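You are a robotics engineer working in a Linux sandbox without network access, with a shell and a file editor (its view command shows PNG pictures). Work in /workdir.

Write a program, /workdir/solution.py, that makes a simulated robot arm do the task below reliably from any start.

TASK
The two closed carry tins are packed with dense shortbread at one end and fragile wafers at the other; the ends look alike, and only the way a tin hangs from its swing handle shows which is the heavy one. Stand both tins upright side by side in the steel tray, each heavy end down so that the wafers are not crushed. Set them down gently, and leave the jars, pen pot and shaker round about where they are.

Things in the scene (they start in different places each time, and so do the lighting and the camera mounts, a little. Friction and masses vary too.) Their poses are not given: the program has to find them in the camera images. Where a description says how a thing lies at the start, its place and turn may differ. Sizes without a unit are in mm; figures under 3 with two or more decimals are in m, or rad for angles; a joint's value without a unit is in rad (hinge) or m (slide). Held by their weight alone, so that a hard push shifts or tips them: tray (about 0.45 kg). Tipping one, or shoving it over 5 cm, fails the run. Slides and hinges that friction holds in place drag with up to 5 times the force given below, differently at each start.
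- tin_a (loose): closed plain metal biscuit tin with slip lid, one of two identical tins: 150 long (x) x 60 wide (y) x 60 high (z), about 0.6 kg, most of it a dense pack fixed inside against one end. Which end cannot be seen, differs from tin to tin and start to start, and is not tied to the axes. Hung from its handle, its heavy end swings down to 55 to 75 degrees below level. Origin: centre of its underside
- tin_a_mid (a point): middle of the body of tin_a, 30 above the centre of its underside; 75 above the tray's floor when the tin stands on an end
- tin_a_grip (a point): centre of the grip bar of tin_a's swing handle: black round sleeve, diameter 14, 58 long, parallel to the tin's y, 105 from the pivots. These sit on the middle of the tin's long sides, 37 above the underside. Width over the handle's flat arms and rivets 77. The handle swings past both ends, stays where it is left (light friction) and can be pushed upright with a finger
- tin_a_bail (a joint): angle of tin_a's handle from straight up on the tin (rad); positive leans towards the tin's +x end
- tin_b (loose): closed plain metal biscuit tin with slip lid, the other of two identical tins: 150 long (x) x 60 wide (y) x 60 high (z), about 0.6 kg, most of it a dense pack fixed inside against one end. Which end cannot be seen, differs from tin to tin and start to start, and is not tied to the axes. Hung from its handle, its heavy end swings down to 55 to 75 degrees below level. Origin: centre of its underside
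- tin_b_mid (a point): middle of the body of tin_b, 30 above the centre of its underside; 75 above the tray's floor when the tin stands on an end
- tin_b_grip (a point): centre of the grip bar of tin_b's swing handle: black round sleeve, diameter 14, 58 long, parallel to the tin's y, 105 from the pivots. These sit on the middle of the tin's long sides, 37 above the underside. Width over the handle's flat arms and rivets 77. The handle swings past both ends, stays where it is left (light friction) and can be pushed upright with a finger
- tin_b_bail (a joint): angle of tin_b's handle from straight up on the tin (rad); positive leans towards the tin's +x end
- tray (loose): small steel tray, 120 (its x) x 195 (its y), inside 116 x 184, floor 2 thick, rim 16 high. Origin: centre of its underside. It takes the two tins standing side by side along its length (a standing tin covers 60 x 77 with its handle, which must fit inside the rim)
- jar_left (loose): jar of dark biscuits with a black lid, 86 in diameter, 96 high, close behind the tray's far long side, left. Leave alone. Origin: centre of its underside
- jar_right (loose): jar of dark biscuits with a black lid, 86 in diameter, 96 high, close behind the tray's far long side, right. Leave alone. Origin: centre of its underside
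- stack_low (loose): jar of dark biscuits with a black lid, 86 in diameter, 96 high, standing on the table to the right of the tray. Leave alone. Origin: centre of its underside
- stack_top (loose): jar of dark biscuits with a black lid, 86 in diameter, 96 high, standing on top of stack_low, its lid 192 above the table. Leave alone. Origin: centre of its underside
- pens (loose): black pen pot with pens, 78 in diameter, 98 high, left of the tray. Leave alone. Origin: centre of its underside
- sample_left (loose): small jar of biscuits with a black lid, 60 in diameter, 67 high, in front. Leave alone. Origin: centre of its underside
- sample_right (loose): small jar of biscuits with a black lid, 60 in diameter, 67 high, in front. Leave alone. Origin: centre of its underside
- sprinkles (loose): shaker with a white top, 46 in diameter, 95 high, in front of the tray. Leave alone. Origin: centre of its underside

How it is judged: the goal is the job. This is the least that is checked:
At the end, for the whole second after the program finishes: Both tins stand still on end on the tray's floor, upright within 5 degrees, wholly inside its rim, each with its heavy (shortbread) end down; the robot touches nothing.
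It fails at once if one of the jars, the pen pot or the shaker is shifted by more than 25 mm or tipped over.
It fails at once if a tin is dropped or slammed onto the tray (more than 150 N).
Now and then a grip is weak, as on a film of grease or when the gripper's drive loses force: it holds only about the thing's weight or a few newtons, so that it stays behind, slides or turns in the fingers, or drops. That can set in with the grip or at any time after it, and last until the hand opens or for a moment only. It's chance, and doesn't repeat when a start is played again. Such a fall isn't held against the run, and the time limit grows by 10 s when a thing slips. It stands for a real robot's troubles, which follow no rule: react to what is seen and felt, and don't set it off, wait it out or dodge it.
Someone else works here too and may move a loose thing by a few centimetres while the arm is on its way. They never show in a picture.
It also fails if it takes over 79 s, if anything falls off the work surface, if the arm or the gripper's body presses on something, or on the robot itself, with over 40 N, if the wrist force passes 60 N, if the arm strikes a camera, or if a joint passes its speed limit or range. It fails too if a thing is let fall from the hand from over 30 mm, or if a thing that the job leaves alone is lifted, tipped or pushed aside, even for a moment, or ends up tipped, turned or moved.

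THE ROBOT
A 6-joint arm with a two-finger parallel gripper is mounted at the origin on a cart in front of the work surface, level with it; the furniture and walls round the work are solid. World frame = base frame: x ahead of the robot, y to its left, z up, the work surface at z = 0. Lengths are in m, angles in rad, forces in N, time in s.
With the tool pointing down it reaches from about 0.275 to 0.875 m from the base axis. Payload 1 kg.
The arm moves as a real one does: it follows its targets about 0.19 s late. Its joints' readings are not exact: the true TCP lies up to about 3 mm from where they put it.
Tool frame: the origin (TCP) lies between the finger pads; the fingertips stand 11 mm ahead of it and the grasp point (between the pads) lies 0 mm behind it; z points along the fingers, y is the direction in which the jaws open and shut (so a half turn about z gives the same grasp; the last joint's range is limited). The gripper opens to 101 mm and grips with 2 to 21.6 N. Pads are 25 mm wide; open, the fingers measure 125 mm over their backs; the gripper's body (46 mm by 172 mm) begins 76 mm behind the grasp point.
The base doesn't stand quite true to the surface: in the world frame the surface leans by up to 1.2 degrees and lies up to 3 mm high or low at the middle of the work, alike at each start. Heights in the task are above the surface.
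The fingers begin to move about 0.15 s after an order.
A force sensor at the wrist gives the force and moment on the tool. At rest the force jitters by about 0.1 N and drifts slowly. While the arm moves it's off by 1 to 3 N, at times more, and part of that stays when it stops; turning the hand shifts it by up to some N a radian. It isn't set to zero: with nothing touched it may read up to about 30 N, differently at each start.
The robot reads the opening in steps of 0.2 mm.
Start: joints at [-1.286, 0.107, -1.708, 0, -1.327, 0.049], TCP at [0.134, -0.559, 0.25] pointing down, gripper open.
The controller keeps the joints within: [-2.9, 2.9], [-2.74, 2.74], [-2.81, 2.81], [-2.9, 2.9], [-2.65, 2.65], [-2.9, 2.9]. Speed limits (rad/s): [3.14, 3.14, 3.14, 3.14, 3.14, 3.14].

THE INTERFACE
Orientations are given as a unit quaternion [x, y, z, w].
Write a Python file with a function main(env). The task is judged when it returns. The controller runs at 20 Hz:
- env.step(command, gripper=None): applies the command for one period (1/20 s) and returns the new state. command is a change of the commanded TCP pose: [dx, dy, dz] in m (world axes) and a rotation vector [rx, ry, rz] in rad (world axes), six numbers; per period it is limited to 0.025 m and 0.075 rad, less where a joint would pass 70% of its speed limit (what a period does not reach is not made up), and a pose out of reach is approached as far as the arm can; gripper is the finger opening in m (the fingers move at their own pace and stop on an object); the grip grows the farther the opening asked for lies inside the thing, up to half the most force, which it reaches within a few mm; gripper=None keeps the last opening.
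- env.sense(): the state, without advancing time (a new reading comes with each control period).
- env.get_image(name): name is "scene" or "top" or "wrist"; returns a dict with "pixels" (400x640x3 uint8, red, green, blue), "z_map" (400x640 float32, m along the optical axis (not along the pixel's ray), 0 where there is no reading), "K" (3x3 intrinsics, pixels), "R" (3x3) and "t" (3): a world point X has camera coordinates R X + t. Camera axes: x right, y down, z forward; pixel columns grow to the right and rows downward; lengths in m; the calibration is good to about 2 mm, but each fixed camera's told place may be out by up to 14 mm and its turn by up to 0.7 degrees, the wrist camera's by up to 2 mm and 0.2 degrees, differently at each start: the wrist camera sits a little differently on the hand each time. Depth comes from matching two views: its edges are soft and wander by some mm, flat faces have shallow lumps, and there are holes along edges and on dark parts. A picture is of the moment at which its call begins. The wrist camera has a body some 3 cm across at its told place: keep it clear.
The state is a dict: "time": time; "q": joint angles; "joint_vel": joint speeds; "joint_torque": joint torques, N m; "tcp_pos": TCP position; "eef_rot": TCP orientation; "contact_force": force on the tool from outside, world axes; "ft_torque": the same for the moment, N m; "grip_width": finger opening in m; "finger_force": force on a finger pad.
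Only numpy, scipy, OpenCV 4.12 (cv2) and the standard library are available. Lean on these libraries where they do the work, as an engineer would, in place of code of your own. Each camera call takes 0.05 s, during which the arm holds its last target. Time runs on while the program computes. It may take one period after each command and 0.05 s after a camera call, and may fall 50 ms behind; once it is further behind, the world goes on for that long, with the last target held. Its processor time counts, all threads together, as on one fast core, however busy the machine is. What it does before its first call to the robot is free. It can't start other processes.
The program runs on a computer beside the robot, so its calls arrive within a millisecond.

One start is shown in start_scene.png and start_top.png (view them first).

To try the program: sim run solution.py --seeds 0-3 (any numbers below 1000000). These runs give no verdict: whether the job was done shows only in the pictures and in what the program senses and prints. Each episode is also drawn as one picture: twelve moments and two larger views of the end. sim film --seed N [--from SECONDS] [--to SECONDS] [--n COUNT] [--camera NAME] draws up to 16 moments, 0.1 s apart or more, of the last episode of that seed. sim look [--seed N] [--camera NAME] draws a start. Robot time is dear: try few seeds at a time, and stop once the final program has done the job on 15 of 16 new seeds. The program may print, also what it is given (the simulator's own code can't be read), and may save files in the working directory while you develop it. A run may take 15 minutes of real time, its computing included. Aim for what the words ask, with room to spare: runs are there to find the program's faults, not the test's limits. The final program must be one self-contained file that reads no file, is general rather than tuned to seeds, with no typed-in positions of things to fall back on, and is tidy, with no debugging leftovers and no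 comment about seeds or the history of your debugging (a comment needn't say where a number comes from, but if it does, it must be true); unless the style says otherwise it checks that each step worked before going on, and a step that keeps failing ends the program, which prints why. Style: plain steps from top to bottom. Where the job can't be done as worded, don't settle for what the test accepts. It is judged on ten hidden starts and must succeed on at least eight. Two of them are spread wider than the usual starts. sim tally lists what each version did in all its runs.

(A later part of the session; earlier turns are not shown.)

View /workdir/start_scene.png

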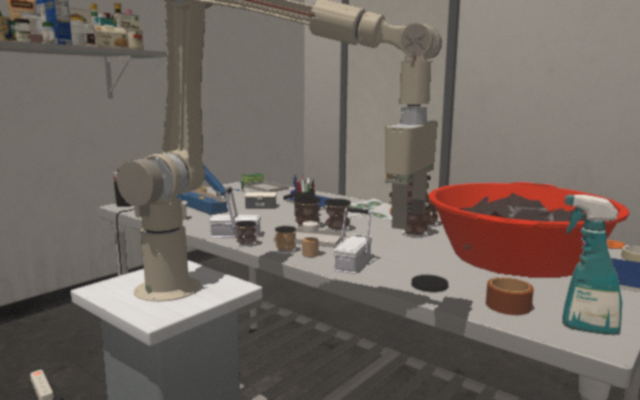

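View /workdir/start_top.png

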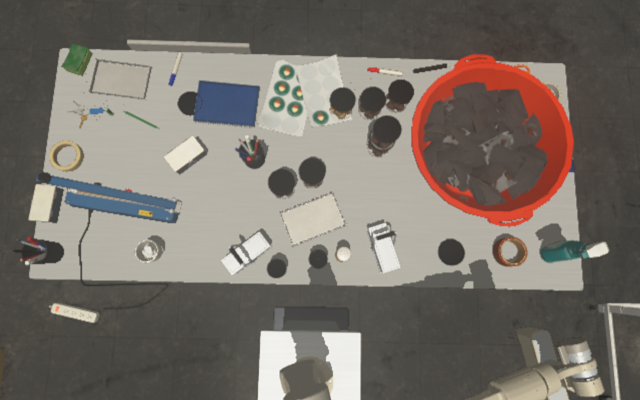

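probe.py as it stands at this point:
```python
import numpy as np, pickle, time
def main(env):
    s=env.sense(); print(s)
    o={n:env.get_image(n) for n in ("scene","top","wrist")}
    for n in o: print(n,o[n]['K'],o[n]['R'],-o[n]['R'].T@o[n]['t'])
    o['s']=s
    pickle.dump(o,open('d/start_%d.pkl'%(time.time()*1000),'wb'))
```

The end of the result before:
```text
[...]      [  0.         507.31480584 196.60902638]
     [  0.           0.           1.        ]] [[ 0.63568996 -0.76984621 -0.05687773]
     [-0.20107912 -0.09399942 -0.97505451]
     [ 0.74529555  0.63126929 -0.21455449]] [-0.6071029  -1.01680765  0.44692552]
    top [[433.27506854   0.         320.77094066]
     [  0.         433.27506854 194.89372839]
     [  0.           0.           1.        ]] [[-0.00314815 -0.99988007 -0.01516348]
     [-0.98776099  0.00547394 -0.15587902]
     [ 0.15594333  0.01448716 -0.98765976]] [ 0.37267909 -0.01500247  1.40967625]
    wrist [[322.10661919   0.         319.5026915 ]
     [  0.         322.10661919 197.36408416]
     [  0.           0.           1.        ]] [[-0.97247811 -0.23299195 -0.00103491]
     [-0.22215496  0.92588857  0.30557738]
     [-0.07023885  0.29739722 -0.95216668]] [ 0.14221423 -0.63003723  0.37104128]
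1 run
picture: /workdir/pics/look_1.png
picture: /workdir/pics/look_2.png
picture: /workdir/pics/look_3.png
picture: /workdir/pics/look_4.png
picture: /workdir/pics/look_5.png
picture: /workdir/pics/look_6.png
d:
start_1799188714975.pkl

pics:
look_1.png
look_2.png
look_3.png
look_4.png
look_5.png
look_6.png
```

```bash
cd /workdir; python3 -c "
import cv2,numpy as np
I=[cv2.imread('pics/look_%d.png'%i) for i in range(1,7)]
print(I[0].shape)
I=[cv2.resize(i[90:330,170:490],None,fx=2,fy=2,interpolation=cv2.INTER_CUBIC) for i in I]
cv2.imwrite('d/m.png',np.vstack([np.hstack(I[:3]),np.hstack(I[3:])]))
"; python3 -c "import matplotlib"
```

View /workdir/d/m.png

```text
(400, 640, 3)
Traceback (most recent call last):
  File "<string>", line 1, in <module>
    import matplotlib
ModuleNotFoundError: No module named 'matplotlib'
```

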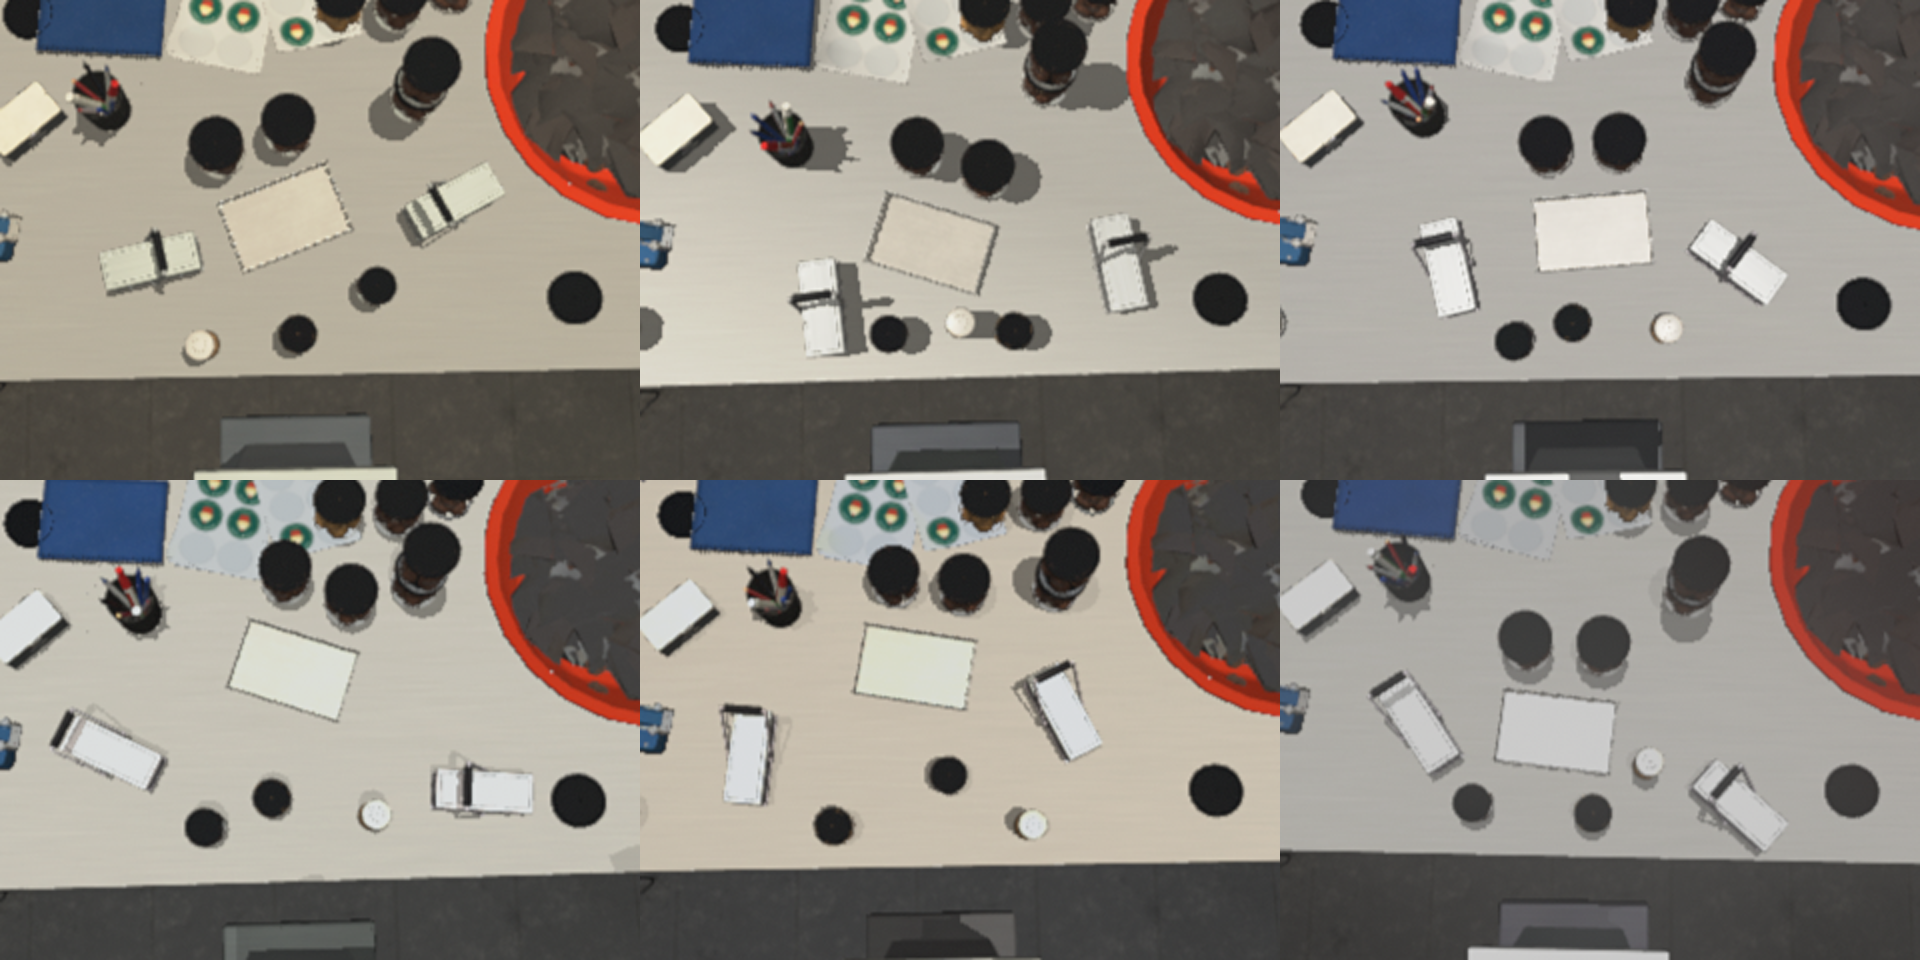

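```bash
cd /workdir; cat > viz.py <<'E'
import numpy as np, cv2, pickle, glob
def cloud(im):
    z=im['z_map']; K=im['K']; v,u=np.indices(z.shape)
    P=np.stack([(u-K[0,2])/K[0,0]*z,(v-K[1,2])/K[1,1]*z,z],-1)
    return (P-im['t'])@im['R']
def hcol(im,lo=-0.02,hi=0.16):
    h=cloud(im)[...,2]
    c=cv2.applyColorMap(np.clip((h-lo)/(hi-lo)*255,0,255).astype(np.uint8),cv2.COLORMAP_TURBO)
    c[im['z_map']==0]=0
    return c
def pair(im,**k): return np.hstack([im['pixels'][...,::-1],hcol(im,**k)])
E
python3 -c "
from viz import *
o=pickle.load(open(glob.glob('d/start*')[0],'rb'))
t=o['top']
f=lambda i:cv2.resize(i[110:310,170:490],None,fx=3,fy=3,interpolation=cv2.INTER_NEAREST)
a=np.hstack([f(t['pixels'][...,::-1]),f(hcol(t))])
b=cv2.resize(pair(o['wrist'],lo=0,hi=.35),(1920,600))
cv2.imwrite('d/m.png',np.vstack([a,b]))
"
```

View /workdir/d/m.png

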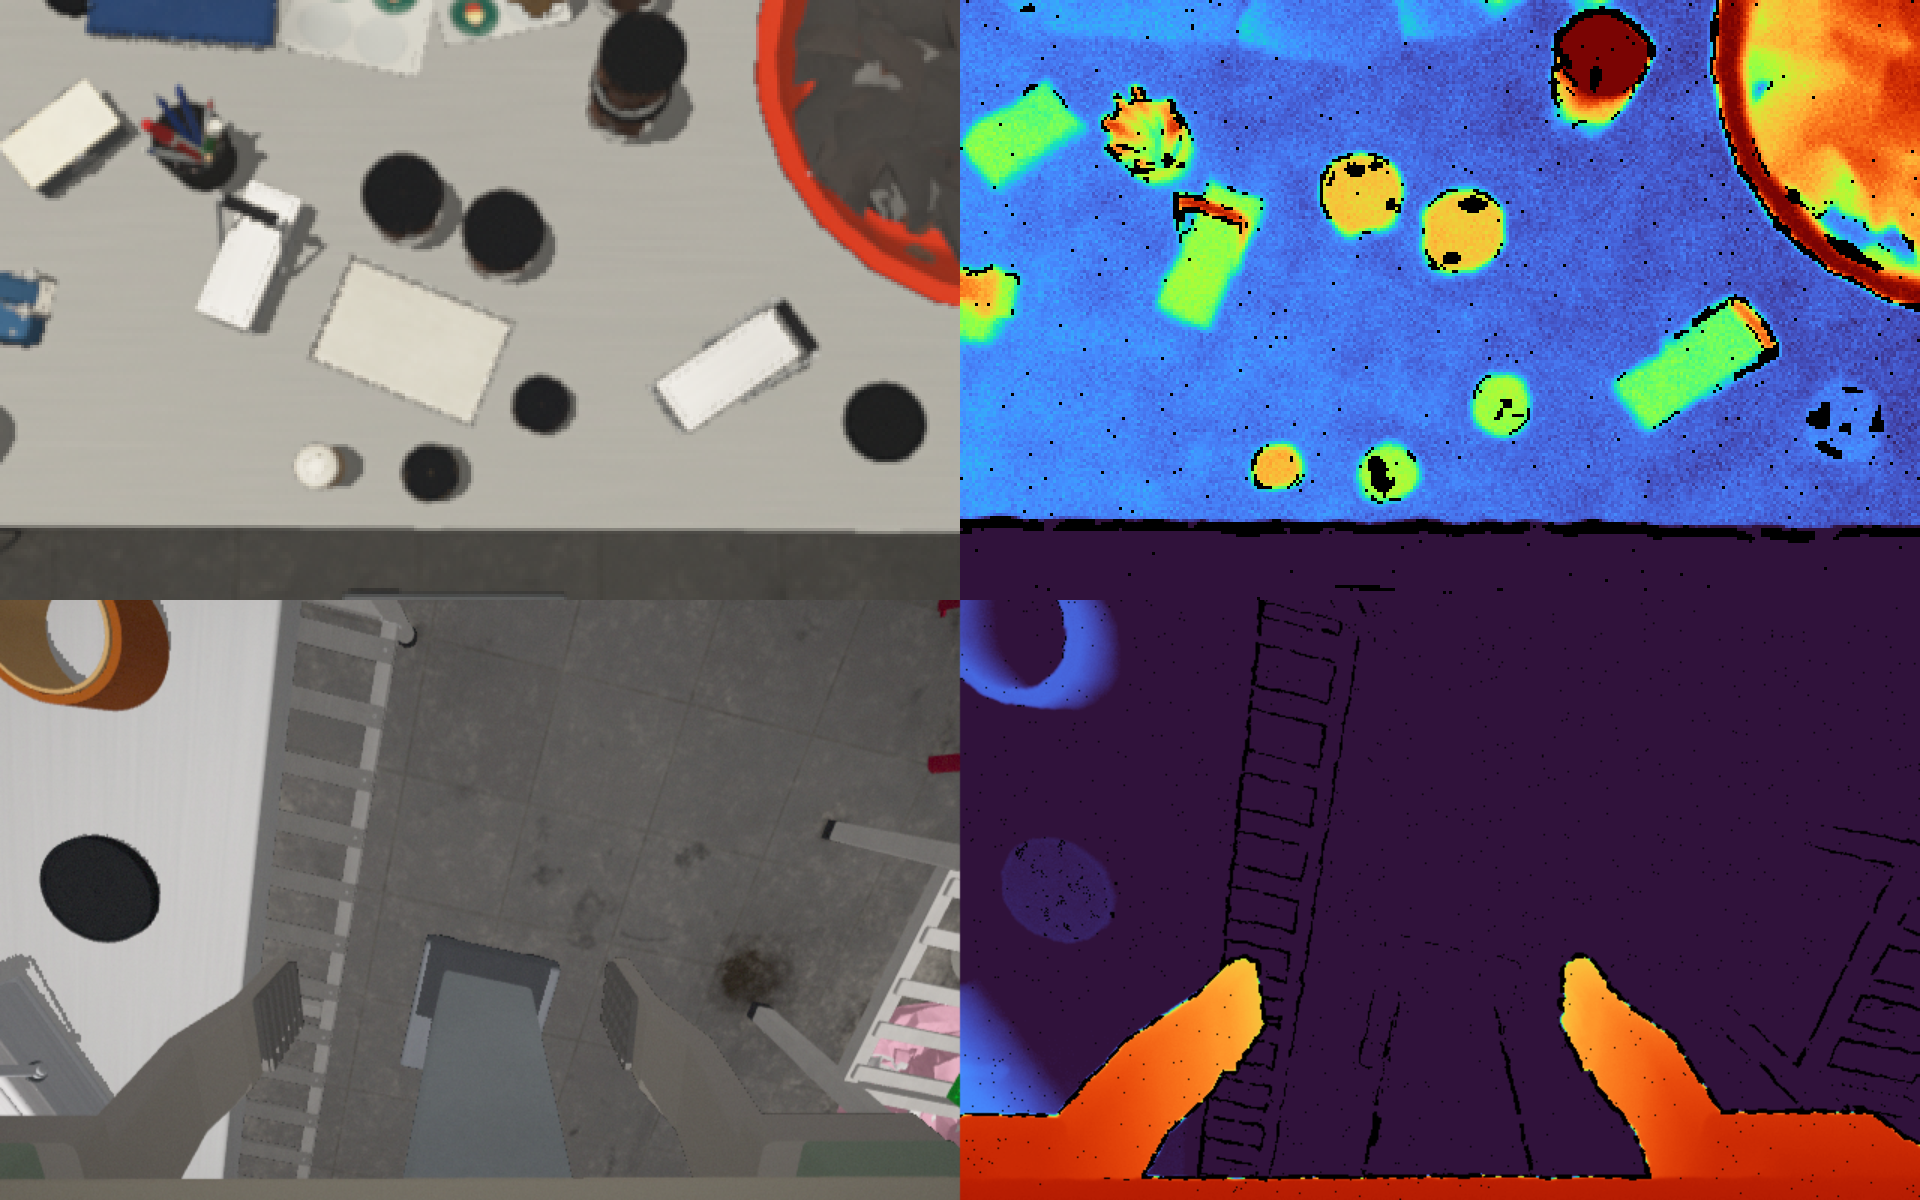

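```bash
cd /workdir; python3 -c "
from viz import *
o=pickle.load(open(glob.glob('d/start*')[0],'rb'))
P=cloud(o['top'])
for u,v in [(250,210),(222,310),(270,195),(410,340),(795,325),(680,402),(770,340)]:
    print(P[110+v//3,170+u//3].round(3))
from scipy.spatial.transform import Rotation as R
s=o['s'];w=o['wrist'];M=R.from_quat(s['eef_rot']).as_matrix()
print(M.T@(-w['R'].T@w['t']-s['tcp_pos']),w['R']@M)
"
```

```text
[0.62  0.207 0.134]
[0.529 0.246 0.062]
[0.651 0.198 0.062]
[0.502 0.054 0.005]
[ 0.505 -0.335  0.122]
[ 0.431 -0.227  0.058]
[ 0.496 -0.323  0.056]
[ 0.07411701  0.00902783 -0.13639319] [[ 9.84001174e-05  9.99999954e-01 -2.85899435e-04]
 [-9.59272492e-01  1.36309779e-05 -2.82482365e-01]
 [-2.82482348e-01  3.02051761e-04  9.59272449e-01]]
```

```bash
cd /workdir; cat > probe.py <<'E'
import numpy as np, pickle, time
from scipy.spatial.transform import Rotation as R
def down(y): return R.from_euler('z',y)*R.from_euler('x',np.pi)
def main(env):
    log=[];ims=[]
    for i in range(10): log.append(env.step(np.zeros(6)))
    cp=np.array([0.134,-0.559,0.25]); cy=-1.335
    def go(p,y,T,g=None):
        nonlocal cp,cy
        n=int(T*20); d=np.array(p)-cp; dy=y-cy
        u=np.linspace(0,1,n+1); u=u**3*(10-15*u+6*u*u)
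        for k in np.diff(u):
            cp=cp+d*k; cy+=dy*k
            s=env.step(np.r_[d*k,0,0,dy*k],g); s['cp']=np.r_[cp,cy]; log.append(s)
        for i in range(14):
            s=env.step(np.zeros(6)); s['cp']=np.r_[cp,cy]; log.append(s)
        print(s['time'],(s['tcp_pos']-cp).round(4),(R.from_quat(s['eef_rot'])*down(cy).inv()).as_rotvec().round(4),s['q'].round(2),s['contact_force'].round(2),s['ft_torque'].round(3))
        ims.append((s,env.get_image('wrist'),env.get_image('top')))
    go([0.47,-0.28,0.26],0.6,2.6)
    go([0.50,0.05,0.26],-0.35,2)
    go([0.50,0.05,0.22],1.2,2.2,0.014)
    go([0.60,0.215,0.26],1.2,1.2,0.06)
    go([0.62,0.207,0.19],1.2,1)
    pickle.dump((log,ims),open('d/p1.pkl','wb'))
E
sim run probe.py --seeds 0; python3 -c "
from viz import *
log,ims=pickle.load(open('d/p1.pkl','rb'))
for s in log[:10]:print(s['tcp_pos'].round(4))
for s in log[-75:]:print(s['time'],s['cp'].round(4),s['tcp_pos'].round(4),s['contact_force'].round(1),s['grip_width'])
cv2.imwrite('d/m.png',np.vstack([np.hstack([pair(w),t['pixels'][...,::-1]]) for s,w,t in ims]))
"
```

View /workdir/d/m.png

```text
seed 0: ran (14.8 s)
  peaks (forces smoothed over 0.04 s; joint_speed as a share of its limit): {'wrist_N': 0.79, 'joint_speed': 0.47}
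  printed:
    3.8 [ 0.0003 -0.0001 -0.0005] [-0.      0.0001 -0.0001] [-0.49  0.03 -1.77 -0.   -1.34 -1.09] [  3.43   7.52 -13.86] [ 0.151 -0.171 -0.054]
    6.6 [ 0.0003 -0.0002 -0.0005] [ 0.      0.     -0.0002] [ 0.16 -0.08 -1.87  0.   -1.34  0.51] [  3.74   7.94 -13.74] [ 0.19  -0.043  0.011]
    9.6 [ 0.0003 -0.0001 -0.0005] [-0. -0.  0.] [ 0.16 -0.05 -1.92 -0.   -1.27 -1.04] [  3.72   7.18 -13.49] [ 0.178 -0.221 -0.069]
    11.6 [ 0.0003 -0.0003 -0.0006] [-0.      0.0002 -0.0002] [ 0.39  0.25 -1.53  0.   -1.37 -0.81] [  3.4    7.22 -13.96] [ 0.172 -0.221 -0.07 ]
    13.4 [ 0.0004 -0.0001 -0.0004] [ 0.     -0.0002  0.0001] [ 0.37  0.33 -1.56 -0.   -1.25 -0.83] [  3.63   7.26 -13.62] [ 0.173 -0.223 -0.09 ]
seed 0 drawn, picture: /workdir/pics/film_2_0.png
1 run
[ 0.1331 -0.5522  0.2357]
[ 0.1332 -0.5522  0.2358]
[ 0.1332 -0.5527  0.2366]
[ 0.1332 -0.5528  0.2368]
[ 0.1332 -0.5524  0.2362]
[ 0.1331 -0.5522  0.2357]
[ 0.1331 -0.5524  0.2362]
[ 0.1333 -0.5527  0.2367]
[ 0.1332 -0.5526  0.2366]
[ 0.1331 -0.5523  0.236 ]
9.5 [0.5  0.05 0.22 1.2 ] [0.5004 0.0499 0.2195] [  3.4   7.2 -13.7] 0.013992000000000001
9.55 [0.5  0.05 0.22 1.2 ] [0.5003 0.0499 0.2195] [  3.7   7.3 -13.6] 0.013992000000000001
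9.6 [0.5  0.05 0.22 1.2 ] [0.5003 0.0499 0.2195] [  3.7   7.2 -13.5] 0.013992000000000001
9.75 [0.5001 0.0501 0.22   1.2   ] [0.5003 0.0499 0.2195] [  3.4   7.  -13.6] 0.013992000000000001
9.8 [0.5005 0.0508 0.2202 1.2   ] [0.5003 0.0499 0.2195] [  3.7   7.4 -13.8] 0.013992000000000001
9.85 [0.5016 0.0526 0.2206 1.2   ] [0.5003 0.0499 0.2195] [  3.8   7.2 -13.3] 0.013992000000000001
9.9 [0.5035 0.0559 0.2214 1.2   ] [0.5003 0.0502 0.2194] [  3.3   7.3 -13.7] 0.017172
9.95 [0.5065 0.0606 0.2226 1.2   ] [0.5004 0.051  0.2191] [  3.2   7.2 -13.8] 0.022896
10.0 [0.5104 0.0671 0.2241 1.2   ] [0.5011 0.0527 0.219 ] [  3.4   7.5 -14.4] 0.029468
10.05 [0.5152 0.0751 0.2261 1.2   ] [0.5029 0.0556 0.2197] [  3.1   7.7 -14.5] 0.036464
10.1 [0.521  0.0846 0.2284 1.2   ] [0.5059 0.0599 0.2211] [  4.1   6.6 -14. ] 0.04346
10.15 [0.5275 0.0954 0.231  1.2   ] [0.5097 0.0657 0.2228] [  3.4   8.2 -15. ] 0.050668
10.2 [0.5347 0.1072 0.2339 1.2   ] [0.5144 0.0729 0.2248] [  2.9   7.9 -14.5] 0.056604
10.25 [0.5422 0.1197 0.2369 1.2   ] [0.5198 0.0815 0.2269] [  1.3   7.5 -13.7] 0.058724
10.3 [0.55   0.1325 0.24   1.2   ] [0.5258 0.0913 0.2292] [  3.5   6.  -13.1] 0.059572
10.35 [0.5578 0.1453 0.2431 1.2   ] [0.5325 0.1021 0.2318] [  3.6   5.3 -15. ] 0.059784000000000004
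10.4 [0.5653 0.1578 0.2461 1.2   ] [0.5397 0.1137 0.2345] [  2.5   7.8 -13.2] 0.059996
10.45 [0.5725 0.1696 0.249  1.2   ] [0.5471 0.1258 0.2373] [  3.1   8.3 -14.6] 0.059996
10.5 [0.579  0.1804 0.2516 1.2   ] [0.5546 0.1382 0.24  ] [  4.3   6.4 -12.1] 0.059996
10.55 [0.5848 0.1899 0.2539 1.2   ] [0.562  0.1504 0.2427] [  4.8   6.9 -12.8] 0.059996
10.6 [0.5896 0.1979 0.2559 1.2   ] [0.569  0.1622 0.2453] [  4.8   6.6 -13.4] 0.059996
10.65 [0.5935 0.2044 0.2574 1.2   ] [0.5755 0.1732 0.2476] [  4.8   6.4 -12.4] 0.059996
10.7 [0.5965 0.2091 0.2586 1.2   ] [0.5814 0.1831 0.2496] [  5.7   6.6 -11.9] 0.059996
10.75 [0.5984 0.2124 0.2594 1.2   ] [0.5864 0.1918 0.2514] [  3.7   6.2 -12.3] 0.059996
10.8 [0.5995 0.2142 0.2598 1.2   ] [0.5906 0.1991 0.2528] [  2.6   6.1 -13.2] 0.059996
10.85 [0.5999 0.2149 0.26   1.2   ] [0.5939 0.2048 0.2539] [  3.4   6.7 -14.5] 0.059996
10.9 [0.6   0.215 0.26  1.2  ] [0.5962 0.209  0.2547] [  4.8   7.3 -13.8] 0.059996
10.95 [0.6   0.215 0.26  1.2  ] [0.5976 0.2115 0.2555] [  4.4   7.2 -14. ] 0.059996
11.0 [0.6   0.215 0.26  1.2  ] [0.5986 0.213  0.2564] [  4.2   7.3 -14.3] 0.059996
11.05 [0.6   0.215 0.26  1.2  ] [0.5992 0.2137 0.2573] [  4.5   7.5 -13.7] 0.059996
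11.1 [0.6   0.215 0.26  1.2  ] [0.5997 0.2141 0.2581] [  3.7   6.7 -13.9] 0.059996
11.15 [0.6   0.215 0.26  1.2  ] [0.5999 0.2143 0.2587] [  3.4   7.3 -14.1] 0.059996
11.2 [0.6   0.215 0.26  1.2  ] [0.6001 0.2144 0.259 ] [  3.5   7.4 -13.9] 0.059996
11.25 [0.6   0.215 0.26  1.2  ] [0.6001 0.2144 0.2591] [  3.6   7.2 -13.9] 0.059996
11.3 [0.6   0.215 0.26  1.2  ] [0.6001 0.2144 0.2591] [  3.6   7.1 -13.8] 0.059996
11.35 [0.6   0.215 0.26  1.2  ] [0.6002 0.2145 0.2592] [  3.4   7.2 -14. ] 0.059996
11.4 [0.6   0.215 0.26  1.2  ] [0.6002 0.2145 0.2593] [  3.4   7.  -13.7] 0.059996
11.45 [0.6   0.215 0.26  1.2  ] [0.6003 0.2146 0.2594] [  3.4   7.2 -14.1] 0.059996
11.5 [0.6   0.215 0.26  1.2  ] [0.6003 0.2146 0.2594] [  3.5   7.4 -14.3] 0.059996
11.55 [0.6   0.215 0.26  1.2  ] [0.6003 0.2147 0.2594] [  3.8   7.5 -13.8] 0.059996
11.6 [0.6   0.215 0.26  1.2  ] [0.6003 0.2147 0.2594] [  3.4   7.2 -14. ] 0.059996
11.75 [0.6    0.215  0.2599 1.2   ] [0.6003 0.2148 0.2595] [  3.7   7.  -13.8] 0.059996
11.8 [0.6002 0.2149 0.2594 1.2   ] [0.6003 0.2149 0.2595] [  3.8   7.3 -13.7] 0.059996
11.85 [0.6005 0.2148 0.2581 1.2   ] [0.6003 0.2149 0.2595] [  3.5   7.2 -13.8] 0.059996
11.9 [0.6012 0.2145 0.2559 1.2   ] [0.6003 0.2149 0.2595] [  3.7   7.1 -14. ] 0.059996
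11.95 [0.6021 0.2142 0.2528 1.2   ] [0.6008 0.215  0.2593] [  4.2   6.9 -14.1] 0.059996
12.0 [0.6033 0.2137 0.2486 1.2   ] [0.6014 0.2153 0.2587] [  3.8   6.9 -13.8] 0.059996
12.05 [0.6047 0.2131 0.2435 1.2   ] [0.6023 0.2155 0.2572] [  3.5   7.6 -14.1] 0.059996
12.1 [0.6063 0.2125 0.2378 1.2   ] [0.6032 0.2153 0.2546] [  3.6   7.3 -13.7] 0.059996
12.15 [0.6081 0.2117 0.2315 1.2   ] [0.6042 0.2148 0.2506] [  4.6   7.1 -13.5] 0.059996
12.2 [0.61  0.211 0.225 1.2  ] [0.6053 0.2141 0.2455] [  3.9   6.4 -12.3] 0.059996
12.25 [0.6119 0.2103 0.2185 1.2   ] [0.6065 0.2133 0.2396] [  3.8   8.5 -13.6] 0.059996
12.3 [0.6137 0.2095 0.2122 1.2   ] [0.6079 0.2124 0.2333] [  3.2   7.7 -14.1] 0.059996
12.35 [0.6153 0.2089 0.2065 1.2   ] [0.6096 0.2115 0.2269] [  4.5   8.1 -14.3] 0.059996
12.4 [0.6167 0.2083 0.2014 1.2   ] [0.6112 0.2106 0.2205] [  2.5   7.9 -14.6] 0.059996
12.45 [0.6179 0.2078 0.1972 1.2   ] [0.6128 0.2098 0.2143] [  2.2   7.5 -12.7] 0.059996
12.5 [0.6188 0.2075 0.1941 1.2   ] [0.6143 0.2091 0.2085] [  3.5   8.4 -14.1] 0.059996
12.55 [0.6195 0.2072 0.1919 1.2   ] [0.6157 0.2084 0.2033] [  3.5   8.2 -13.2] 0.059996
12.6 [0.6198 0.2071 0.1906 1.2   ] [0.6169 0.2078 0.199 ] [  4.2   8.2 -13.4] 0.059996
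12.65 [0.62   0.207  0.1901 1.2   ] [0.6179 0.2074 0.1956] [  3.8   7.5 -13.6] 0.059996
12.7 [0.62  0.207 0.19  1.2  ] [0.6187 0.2071 0.1931] [  3.6   6.6 -14. ] 0.059996
12.75 [0.62  0.207 0.19  1.2  ] [0.6193 0.207  0.1916] [  3.1   7.  -13.4] 0.059996
12.8 [0.62  0.207 0.19  1.2  ] [0.6198 0.207  0.1909] [  3.5   7.6 -13.7] 0.059996
12.85 [0.62  0.207 0.19  1.2  ] [0.6201 0.207  0.1906] [  3.5   7.3 -13.6] 0.059996
12.9 [0.62  0.207 0.19  1.2  ] [0.6204 0.2071 0.1906] [  3.8   7.6 -13.6] 0.059996
12.95 [0.62  0.207 0.19  1.2  ] [0.6205 0.2071 0.1905] [  3.5   7.2 -13.6] 0.059996
13.0 [0.62  0.207 0.19  1.2  ] [0.6206 0.2071 0.1904] [  3.8   7.1 -13.7] 0.059996
13.05 [0.62  0.207 0.19  1.2  ] [0.6205 0.2071 0.1903] [  3.8   7.1 -13.6] 0.059996
13.1 [0.62  0.207 0.19  1.2  ] [0.6205 0.2071 0.1901] [  3.8   7.5 -13.9] 0.059996
13.15 [0.62  0.207 0.19  1.2  ] [0.6204 0.207  0.19  ] [  4.    7.1 -13.6] 0.059996
13.2 [0.62  0.207 0.19  1.2  ] [0.6204 0.207  0.1899] [  3.8   7.4 -13.4] 0.059996
13.25 [0.62  0.207 0.19  1.2  ] [0.6204 0.207  0.1898] [  3.8   7.3 -13.5] 0.059996
13.3 [0.62  0.207 0.19  1.2  ] [0.6204 0.207  0.1897] [  3.8   7.1 -14.1] 0.059996
13.35 [0.62  0.207 0.19  1.2  ] [0.6204 0.2069 0.1897] [  3.8   7.2 -13.4] 0.059996
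13.4 [0.62  0.207 0.19  1.2  ] [0.6204 0.2069 0.1896] [  3.6   7.3 -13.6] 0.059996
```

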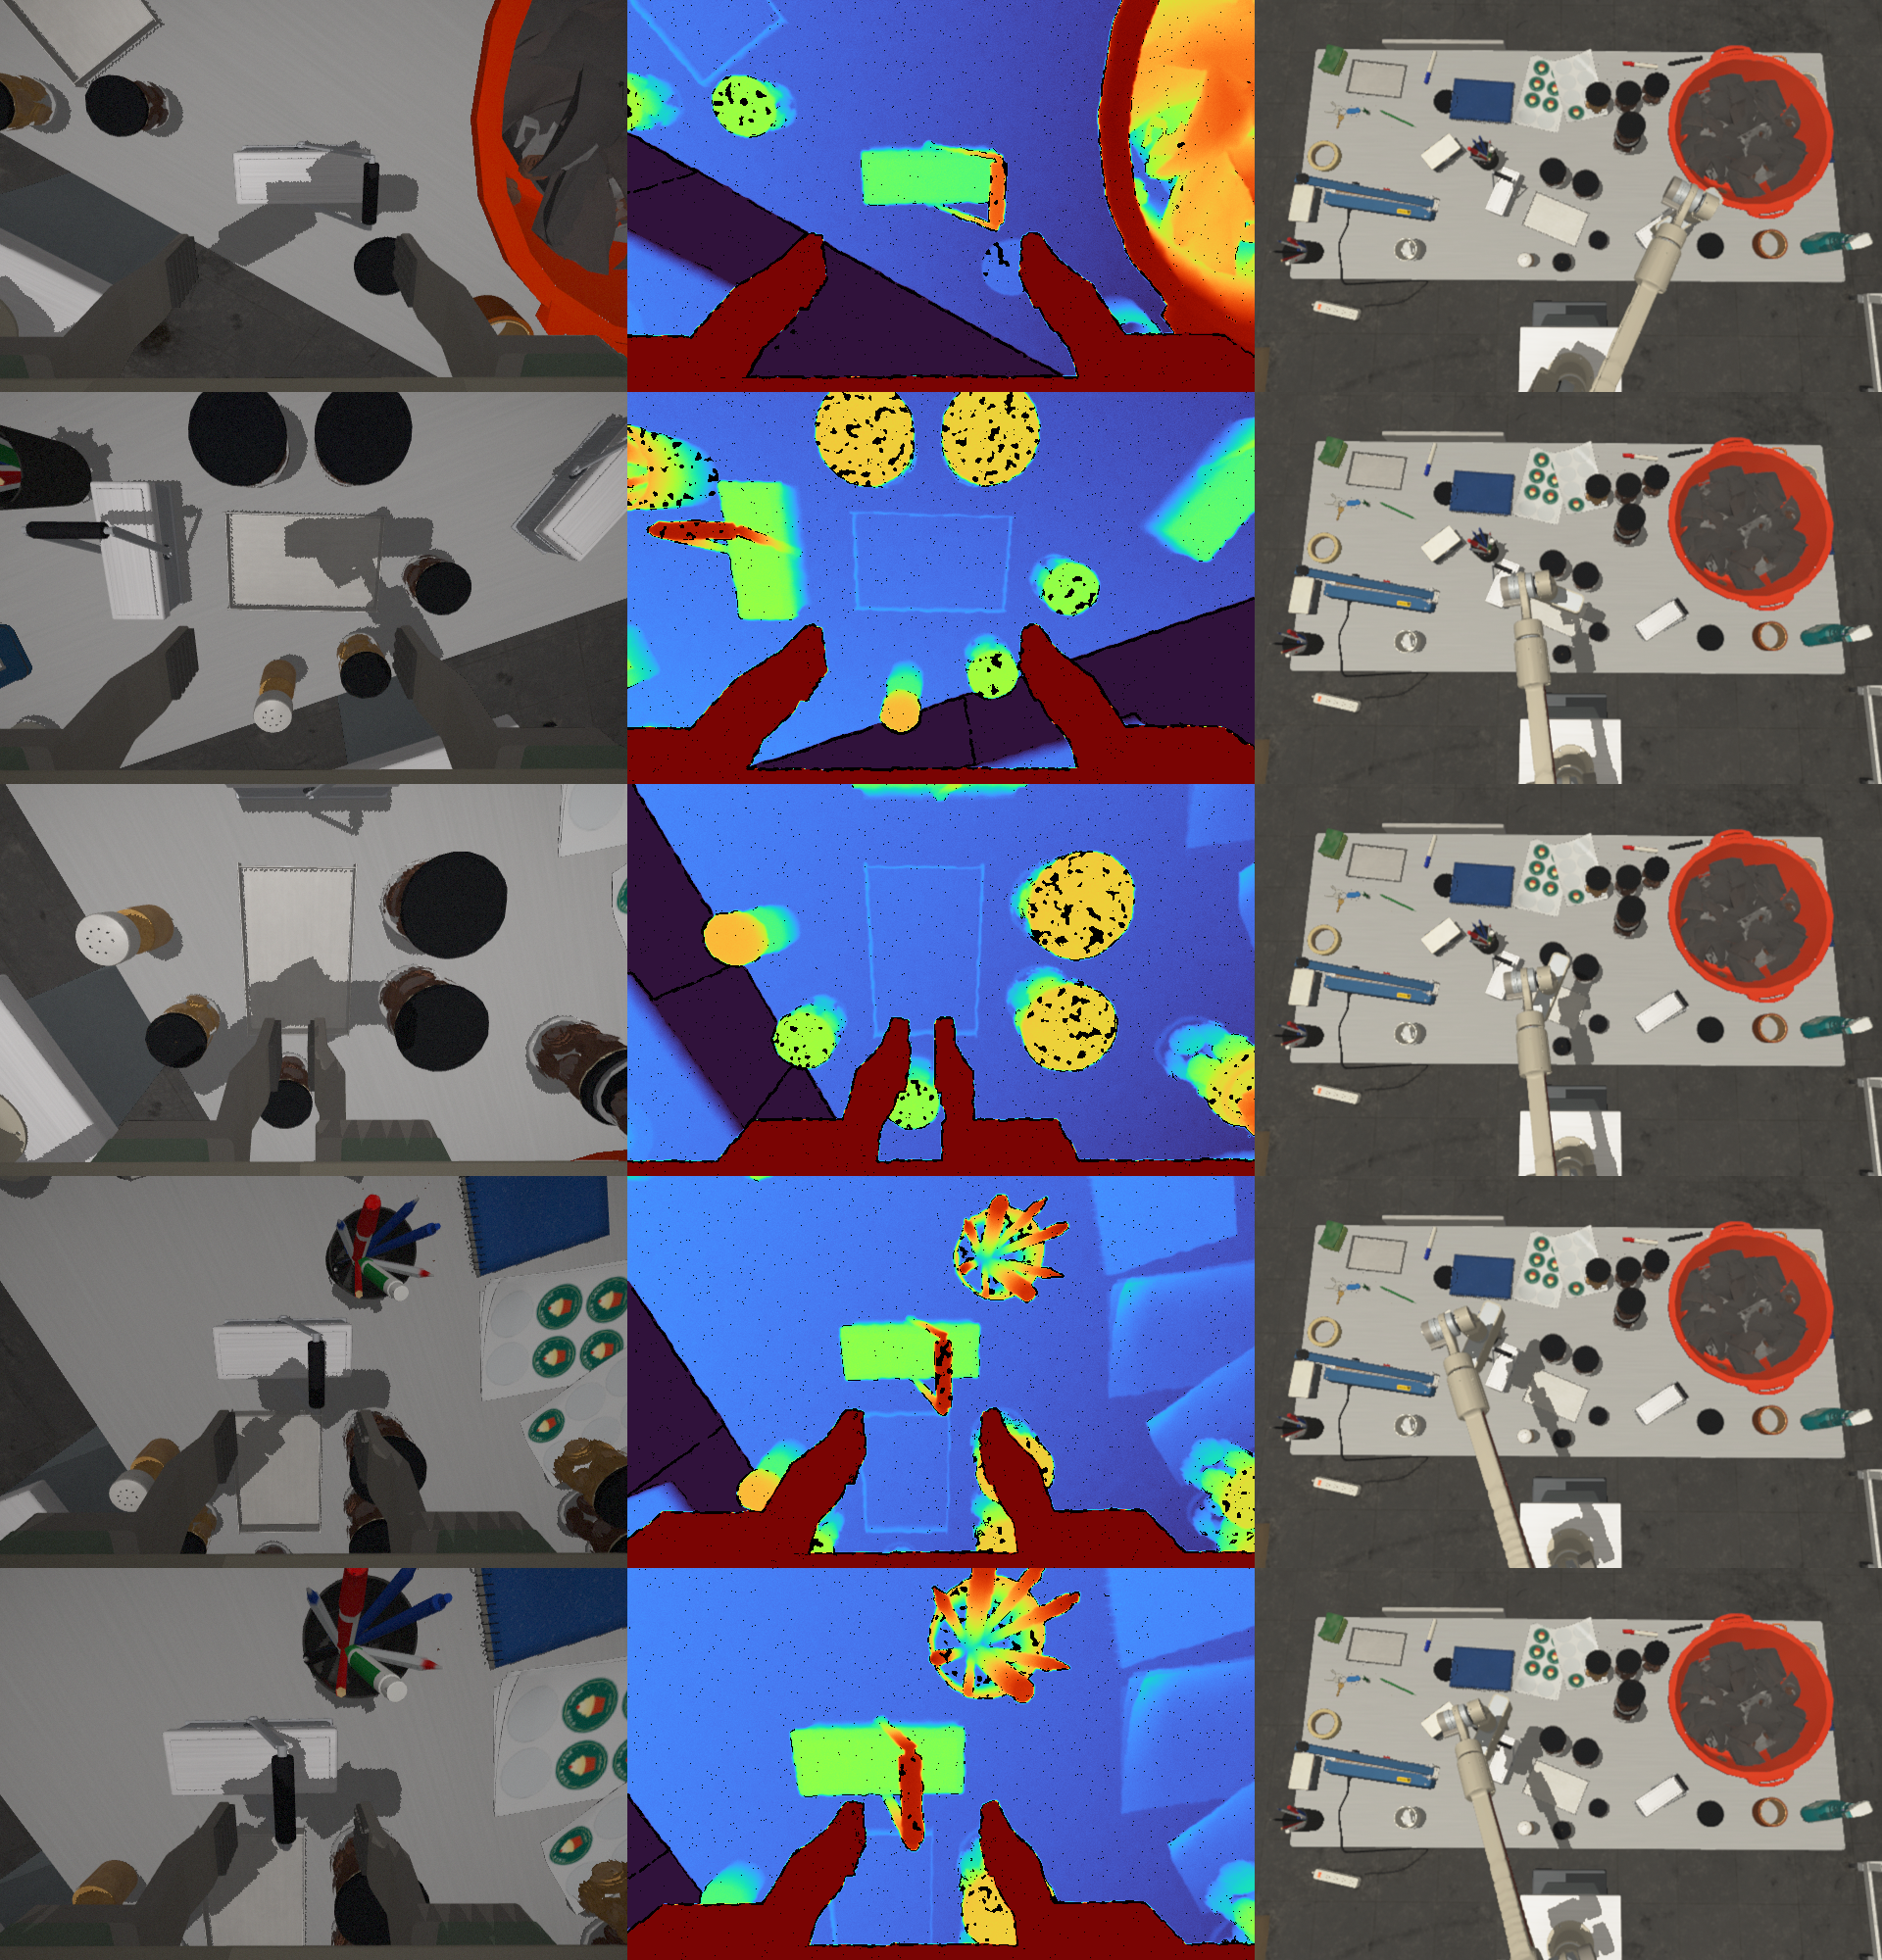

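```bash
cd /workdir; cat > a.py <<'E'
from viz import *
log,ims=pickle.load(open('d/p1.pkl','rb'))
out=[]
for k,(s,w,t) in enumerate(ims):
    P=cloud(w); ok=w['z_map']>0; g=w['pixels'].max(2)[ok]; P=P[ok]
    c=np.zeros(3)
    A=np.c_[P[:,:2],np.ones(len(P))]
    for tol in(.025,.01,.004,.003):
        m=abs(P[:,2]-A@c)<tol; c=np.linalg.lstsq(A[m],P[m,2],rcond=None)[0]
    h=P[:,2]-A@c
    print(k,'plane',c.round(4),c@[.55,0,1],h[m].std(),np.median(g[m]))
    if k:
        near=np.hypot(*(P[:,:2]-[.59,.222]).T)<.095
        m=near&(abs(h-.06)<.003)&(g>60); print(' lid',cv2.minAreaRect((P[m,:2]*1000).astype('f4')),np.median(h[m]))
        m=near&(h>.12)&(g<45); print(' bar',cv2.minAreaRect((P[m,:2]*1000).astype('f4')),np.percentile(h[m],[10,50,90]),np.median(P[m,2]),np.median(g[m]))
    if k in(1,2,3):
        H=np.full((300,300),-1.); ij=((P[:,:2]-[.35,-.1])*1000).astype(int); m=((ij>=0)&(ij<300)).all(1)
        np.maximum.at(H,(ij[m,0],ij[m,1]),h[m]); H=cv2.morphologyEx(H,cv2.MORPH_CLOSE,np.ones((2,2)))
        out.append(cv2.resize(cv2.applyColorMap(np.clip((H+.004)/.02*255,0,255).astype('u1'),cv2.COLORMAP_TURBO),None,fx=2,fy=2))
cv2.imwrite('d/m.png',np.hstack(out))
E
python3 a.py
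```

View /workdir/d/m.png

```text
0 plane [-0.0139  0.0239  0.0102] 0.002578610340003019 0.00092482139409428 142.0
1 plane [-0.0145  0.0222  0.0086] 0.0006251411319986959 0.0009875817014136851 138.0
 lid ((582.1372680664062, 246.3237762451172), (124.54943084716797, 149.8584747314453), 75.5308837890625) 0.059676408161473564
 bar ((609.2060546875, 216.6919403076172), (74.46771240234375, 14.340157508850098), 68.72685241699219) [0.13789215 0.14234198 0.14379711] 0.14678189235887762 26.0
2 plane [-0.0174  0.0192  0.0103] 0.000739636203245032 0.0009722575894613717 155.0
 lid ((572.3203125, 184.02659606933594), (3.3933775424957275, 14.38969612121582), 65.80766296386719) 0.06033774018212812
Traceback (most recent call last):
  File "/workdir/a.py", line 15, in <module>
    m=near&(h>.12)&(g<45); print(' bar',cv2.minAreaRect((P[m,:2]*1000).astype('f4')),np.percentile(h[m],[10,50,90]),np.median(P[m,2]),np.median(g[m]))
                                                                                     ~~~~~~~~~~~~~^^^^^^^^^^^^^^^^^
IndexError: index -1 is out of bounds for axis 0 with size 0
```

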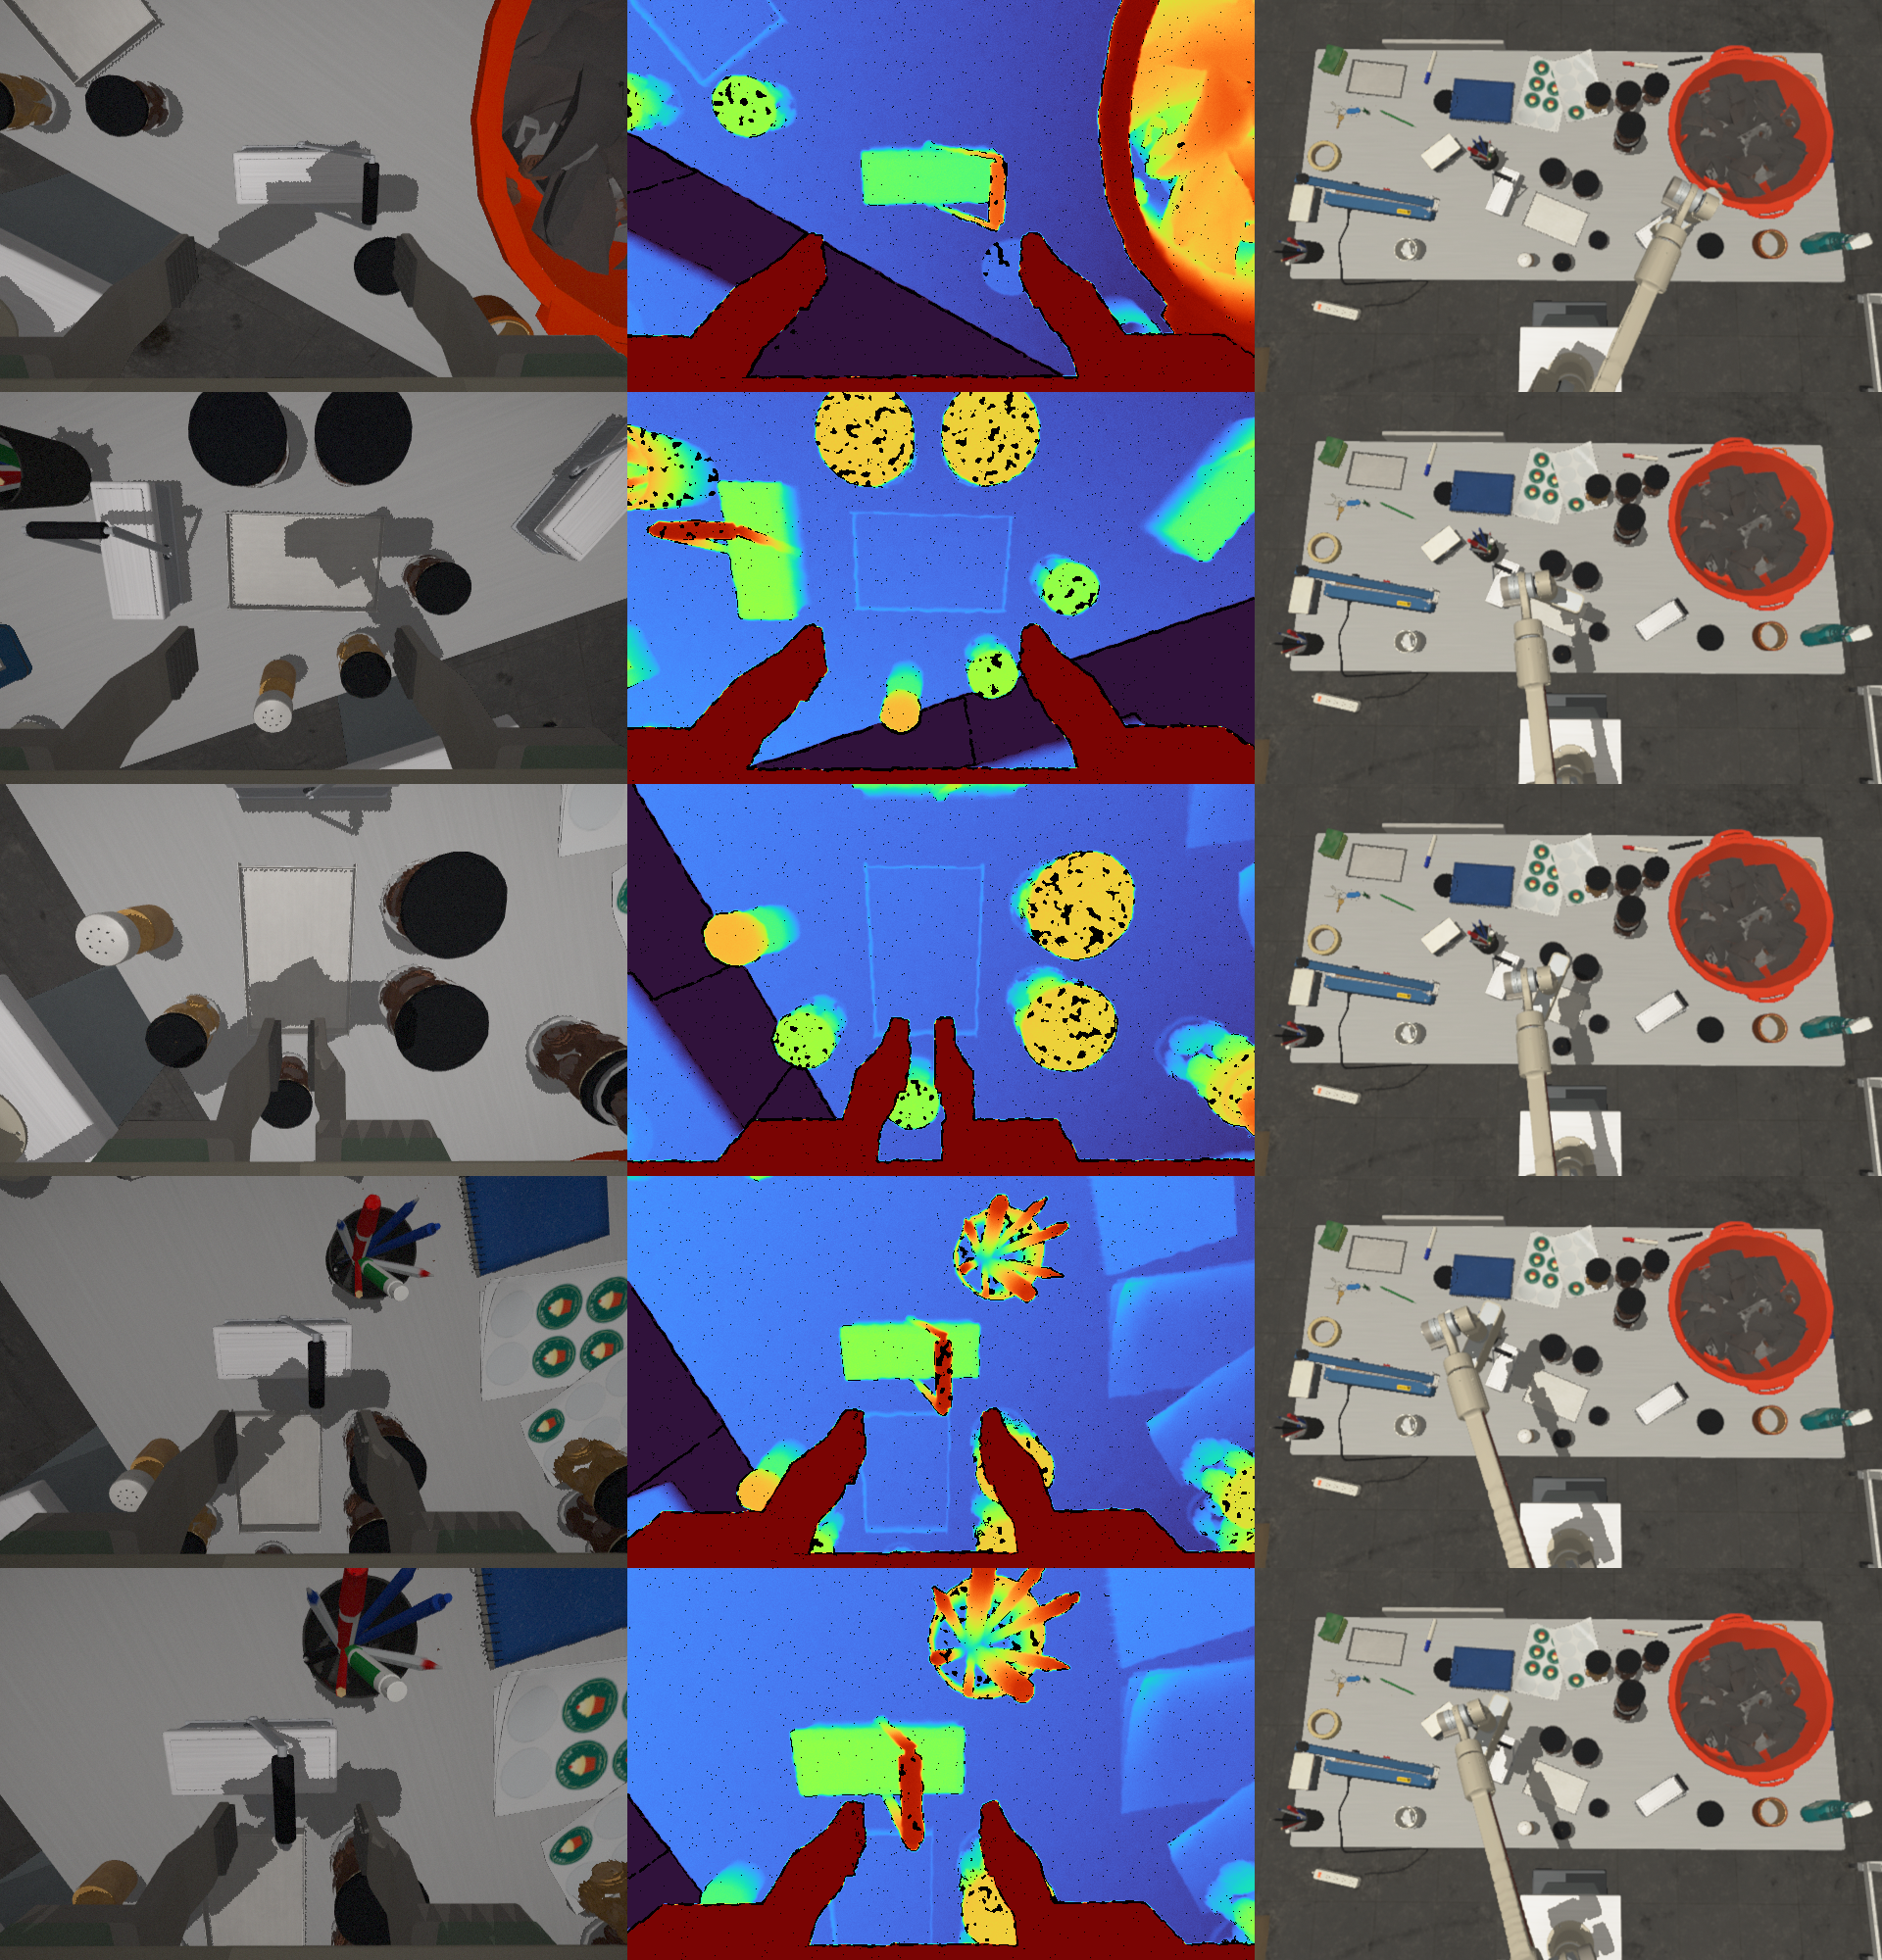

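```bash
cd /workdir; sed -i 's/    if k:/    if k>2:/; s/<.095/<.088/; s/\[.59,.222\]/[.585,.225]/' a.py; python3 a.py
```

View /workdir/d/m.png

```text
0 plane [-0.0139  0.0239  0.0102] 0.002578610340003019 0.00092482139409428 142.0
1 plane [-0.0145  0.0222  0.0086] 0.0006251411319986959 0.0009875817014136851 138.0
2 plane [-0.0174  0.0192  0.0103] 0.000739636203245032 0.0009722575894613717 155.0
3 plane [-0.0141  0.0164  0.0091] 0.001340508369886518 0.001333456254904447 123.0
 lid ((575.6331176757812, 215.59132385253906), (79.23178100585938, 148.4613494873047), 63.4094352722168) 0.05928351746920439
 bar ((596.9811401367188, 203.385009765625), (151.91172790527344, 120.63467407226562), 15.27088737487793) [0.14235951 0.27276751 0.33622775] 0.2770082564884744 40.0
4 plane [-0.0149  0.0159  0.0096] 0.001421560450587953 0.0012680952088578116 125.0
 lid ((573.06396484375, 203.05825805664062), (102.08521270751953, 148.4246368408203), 75.01720428466797) 0.05950299985487398
 bar ((617.5389404296875, 205.57650756835938), (122.84664916992188, 112.00511932373047), 20.9718017578125) [0.14082858 0.19230297 0.26549947] 0.19622271625268492 37.0
```

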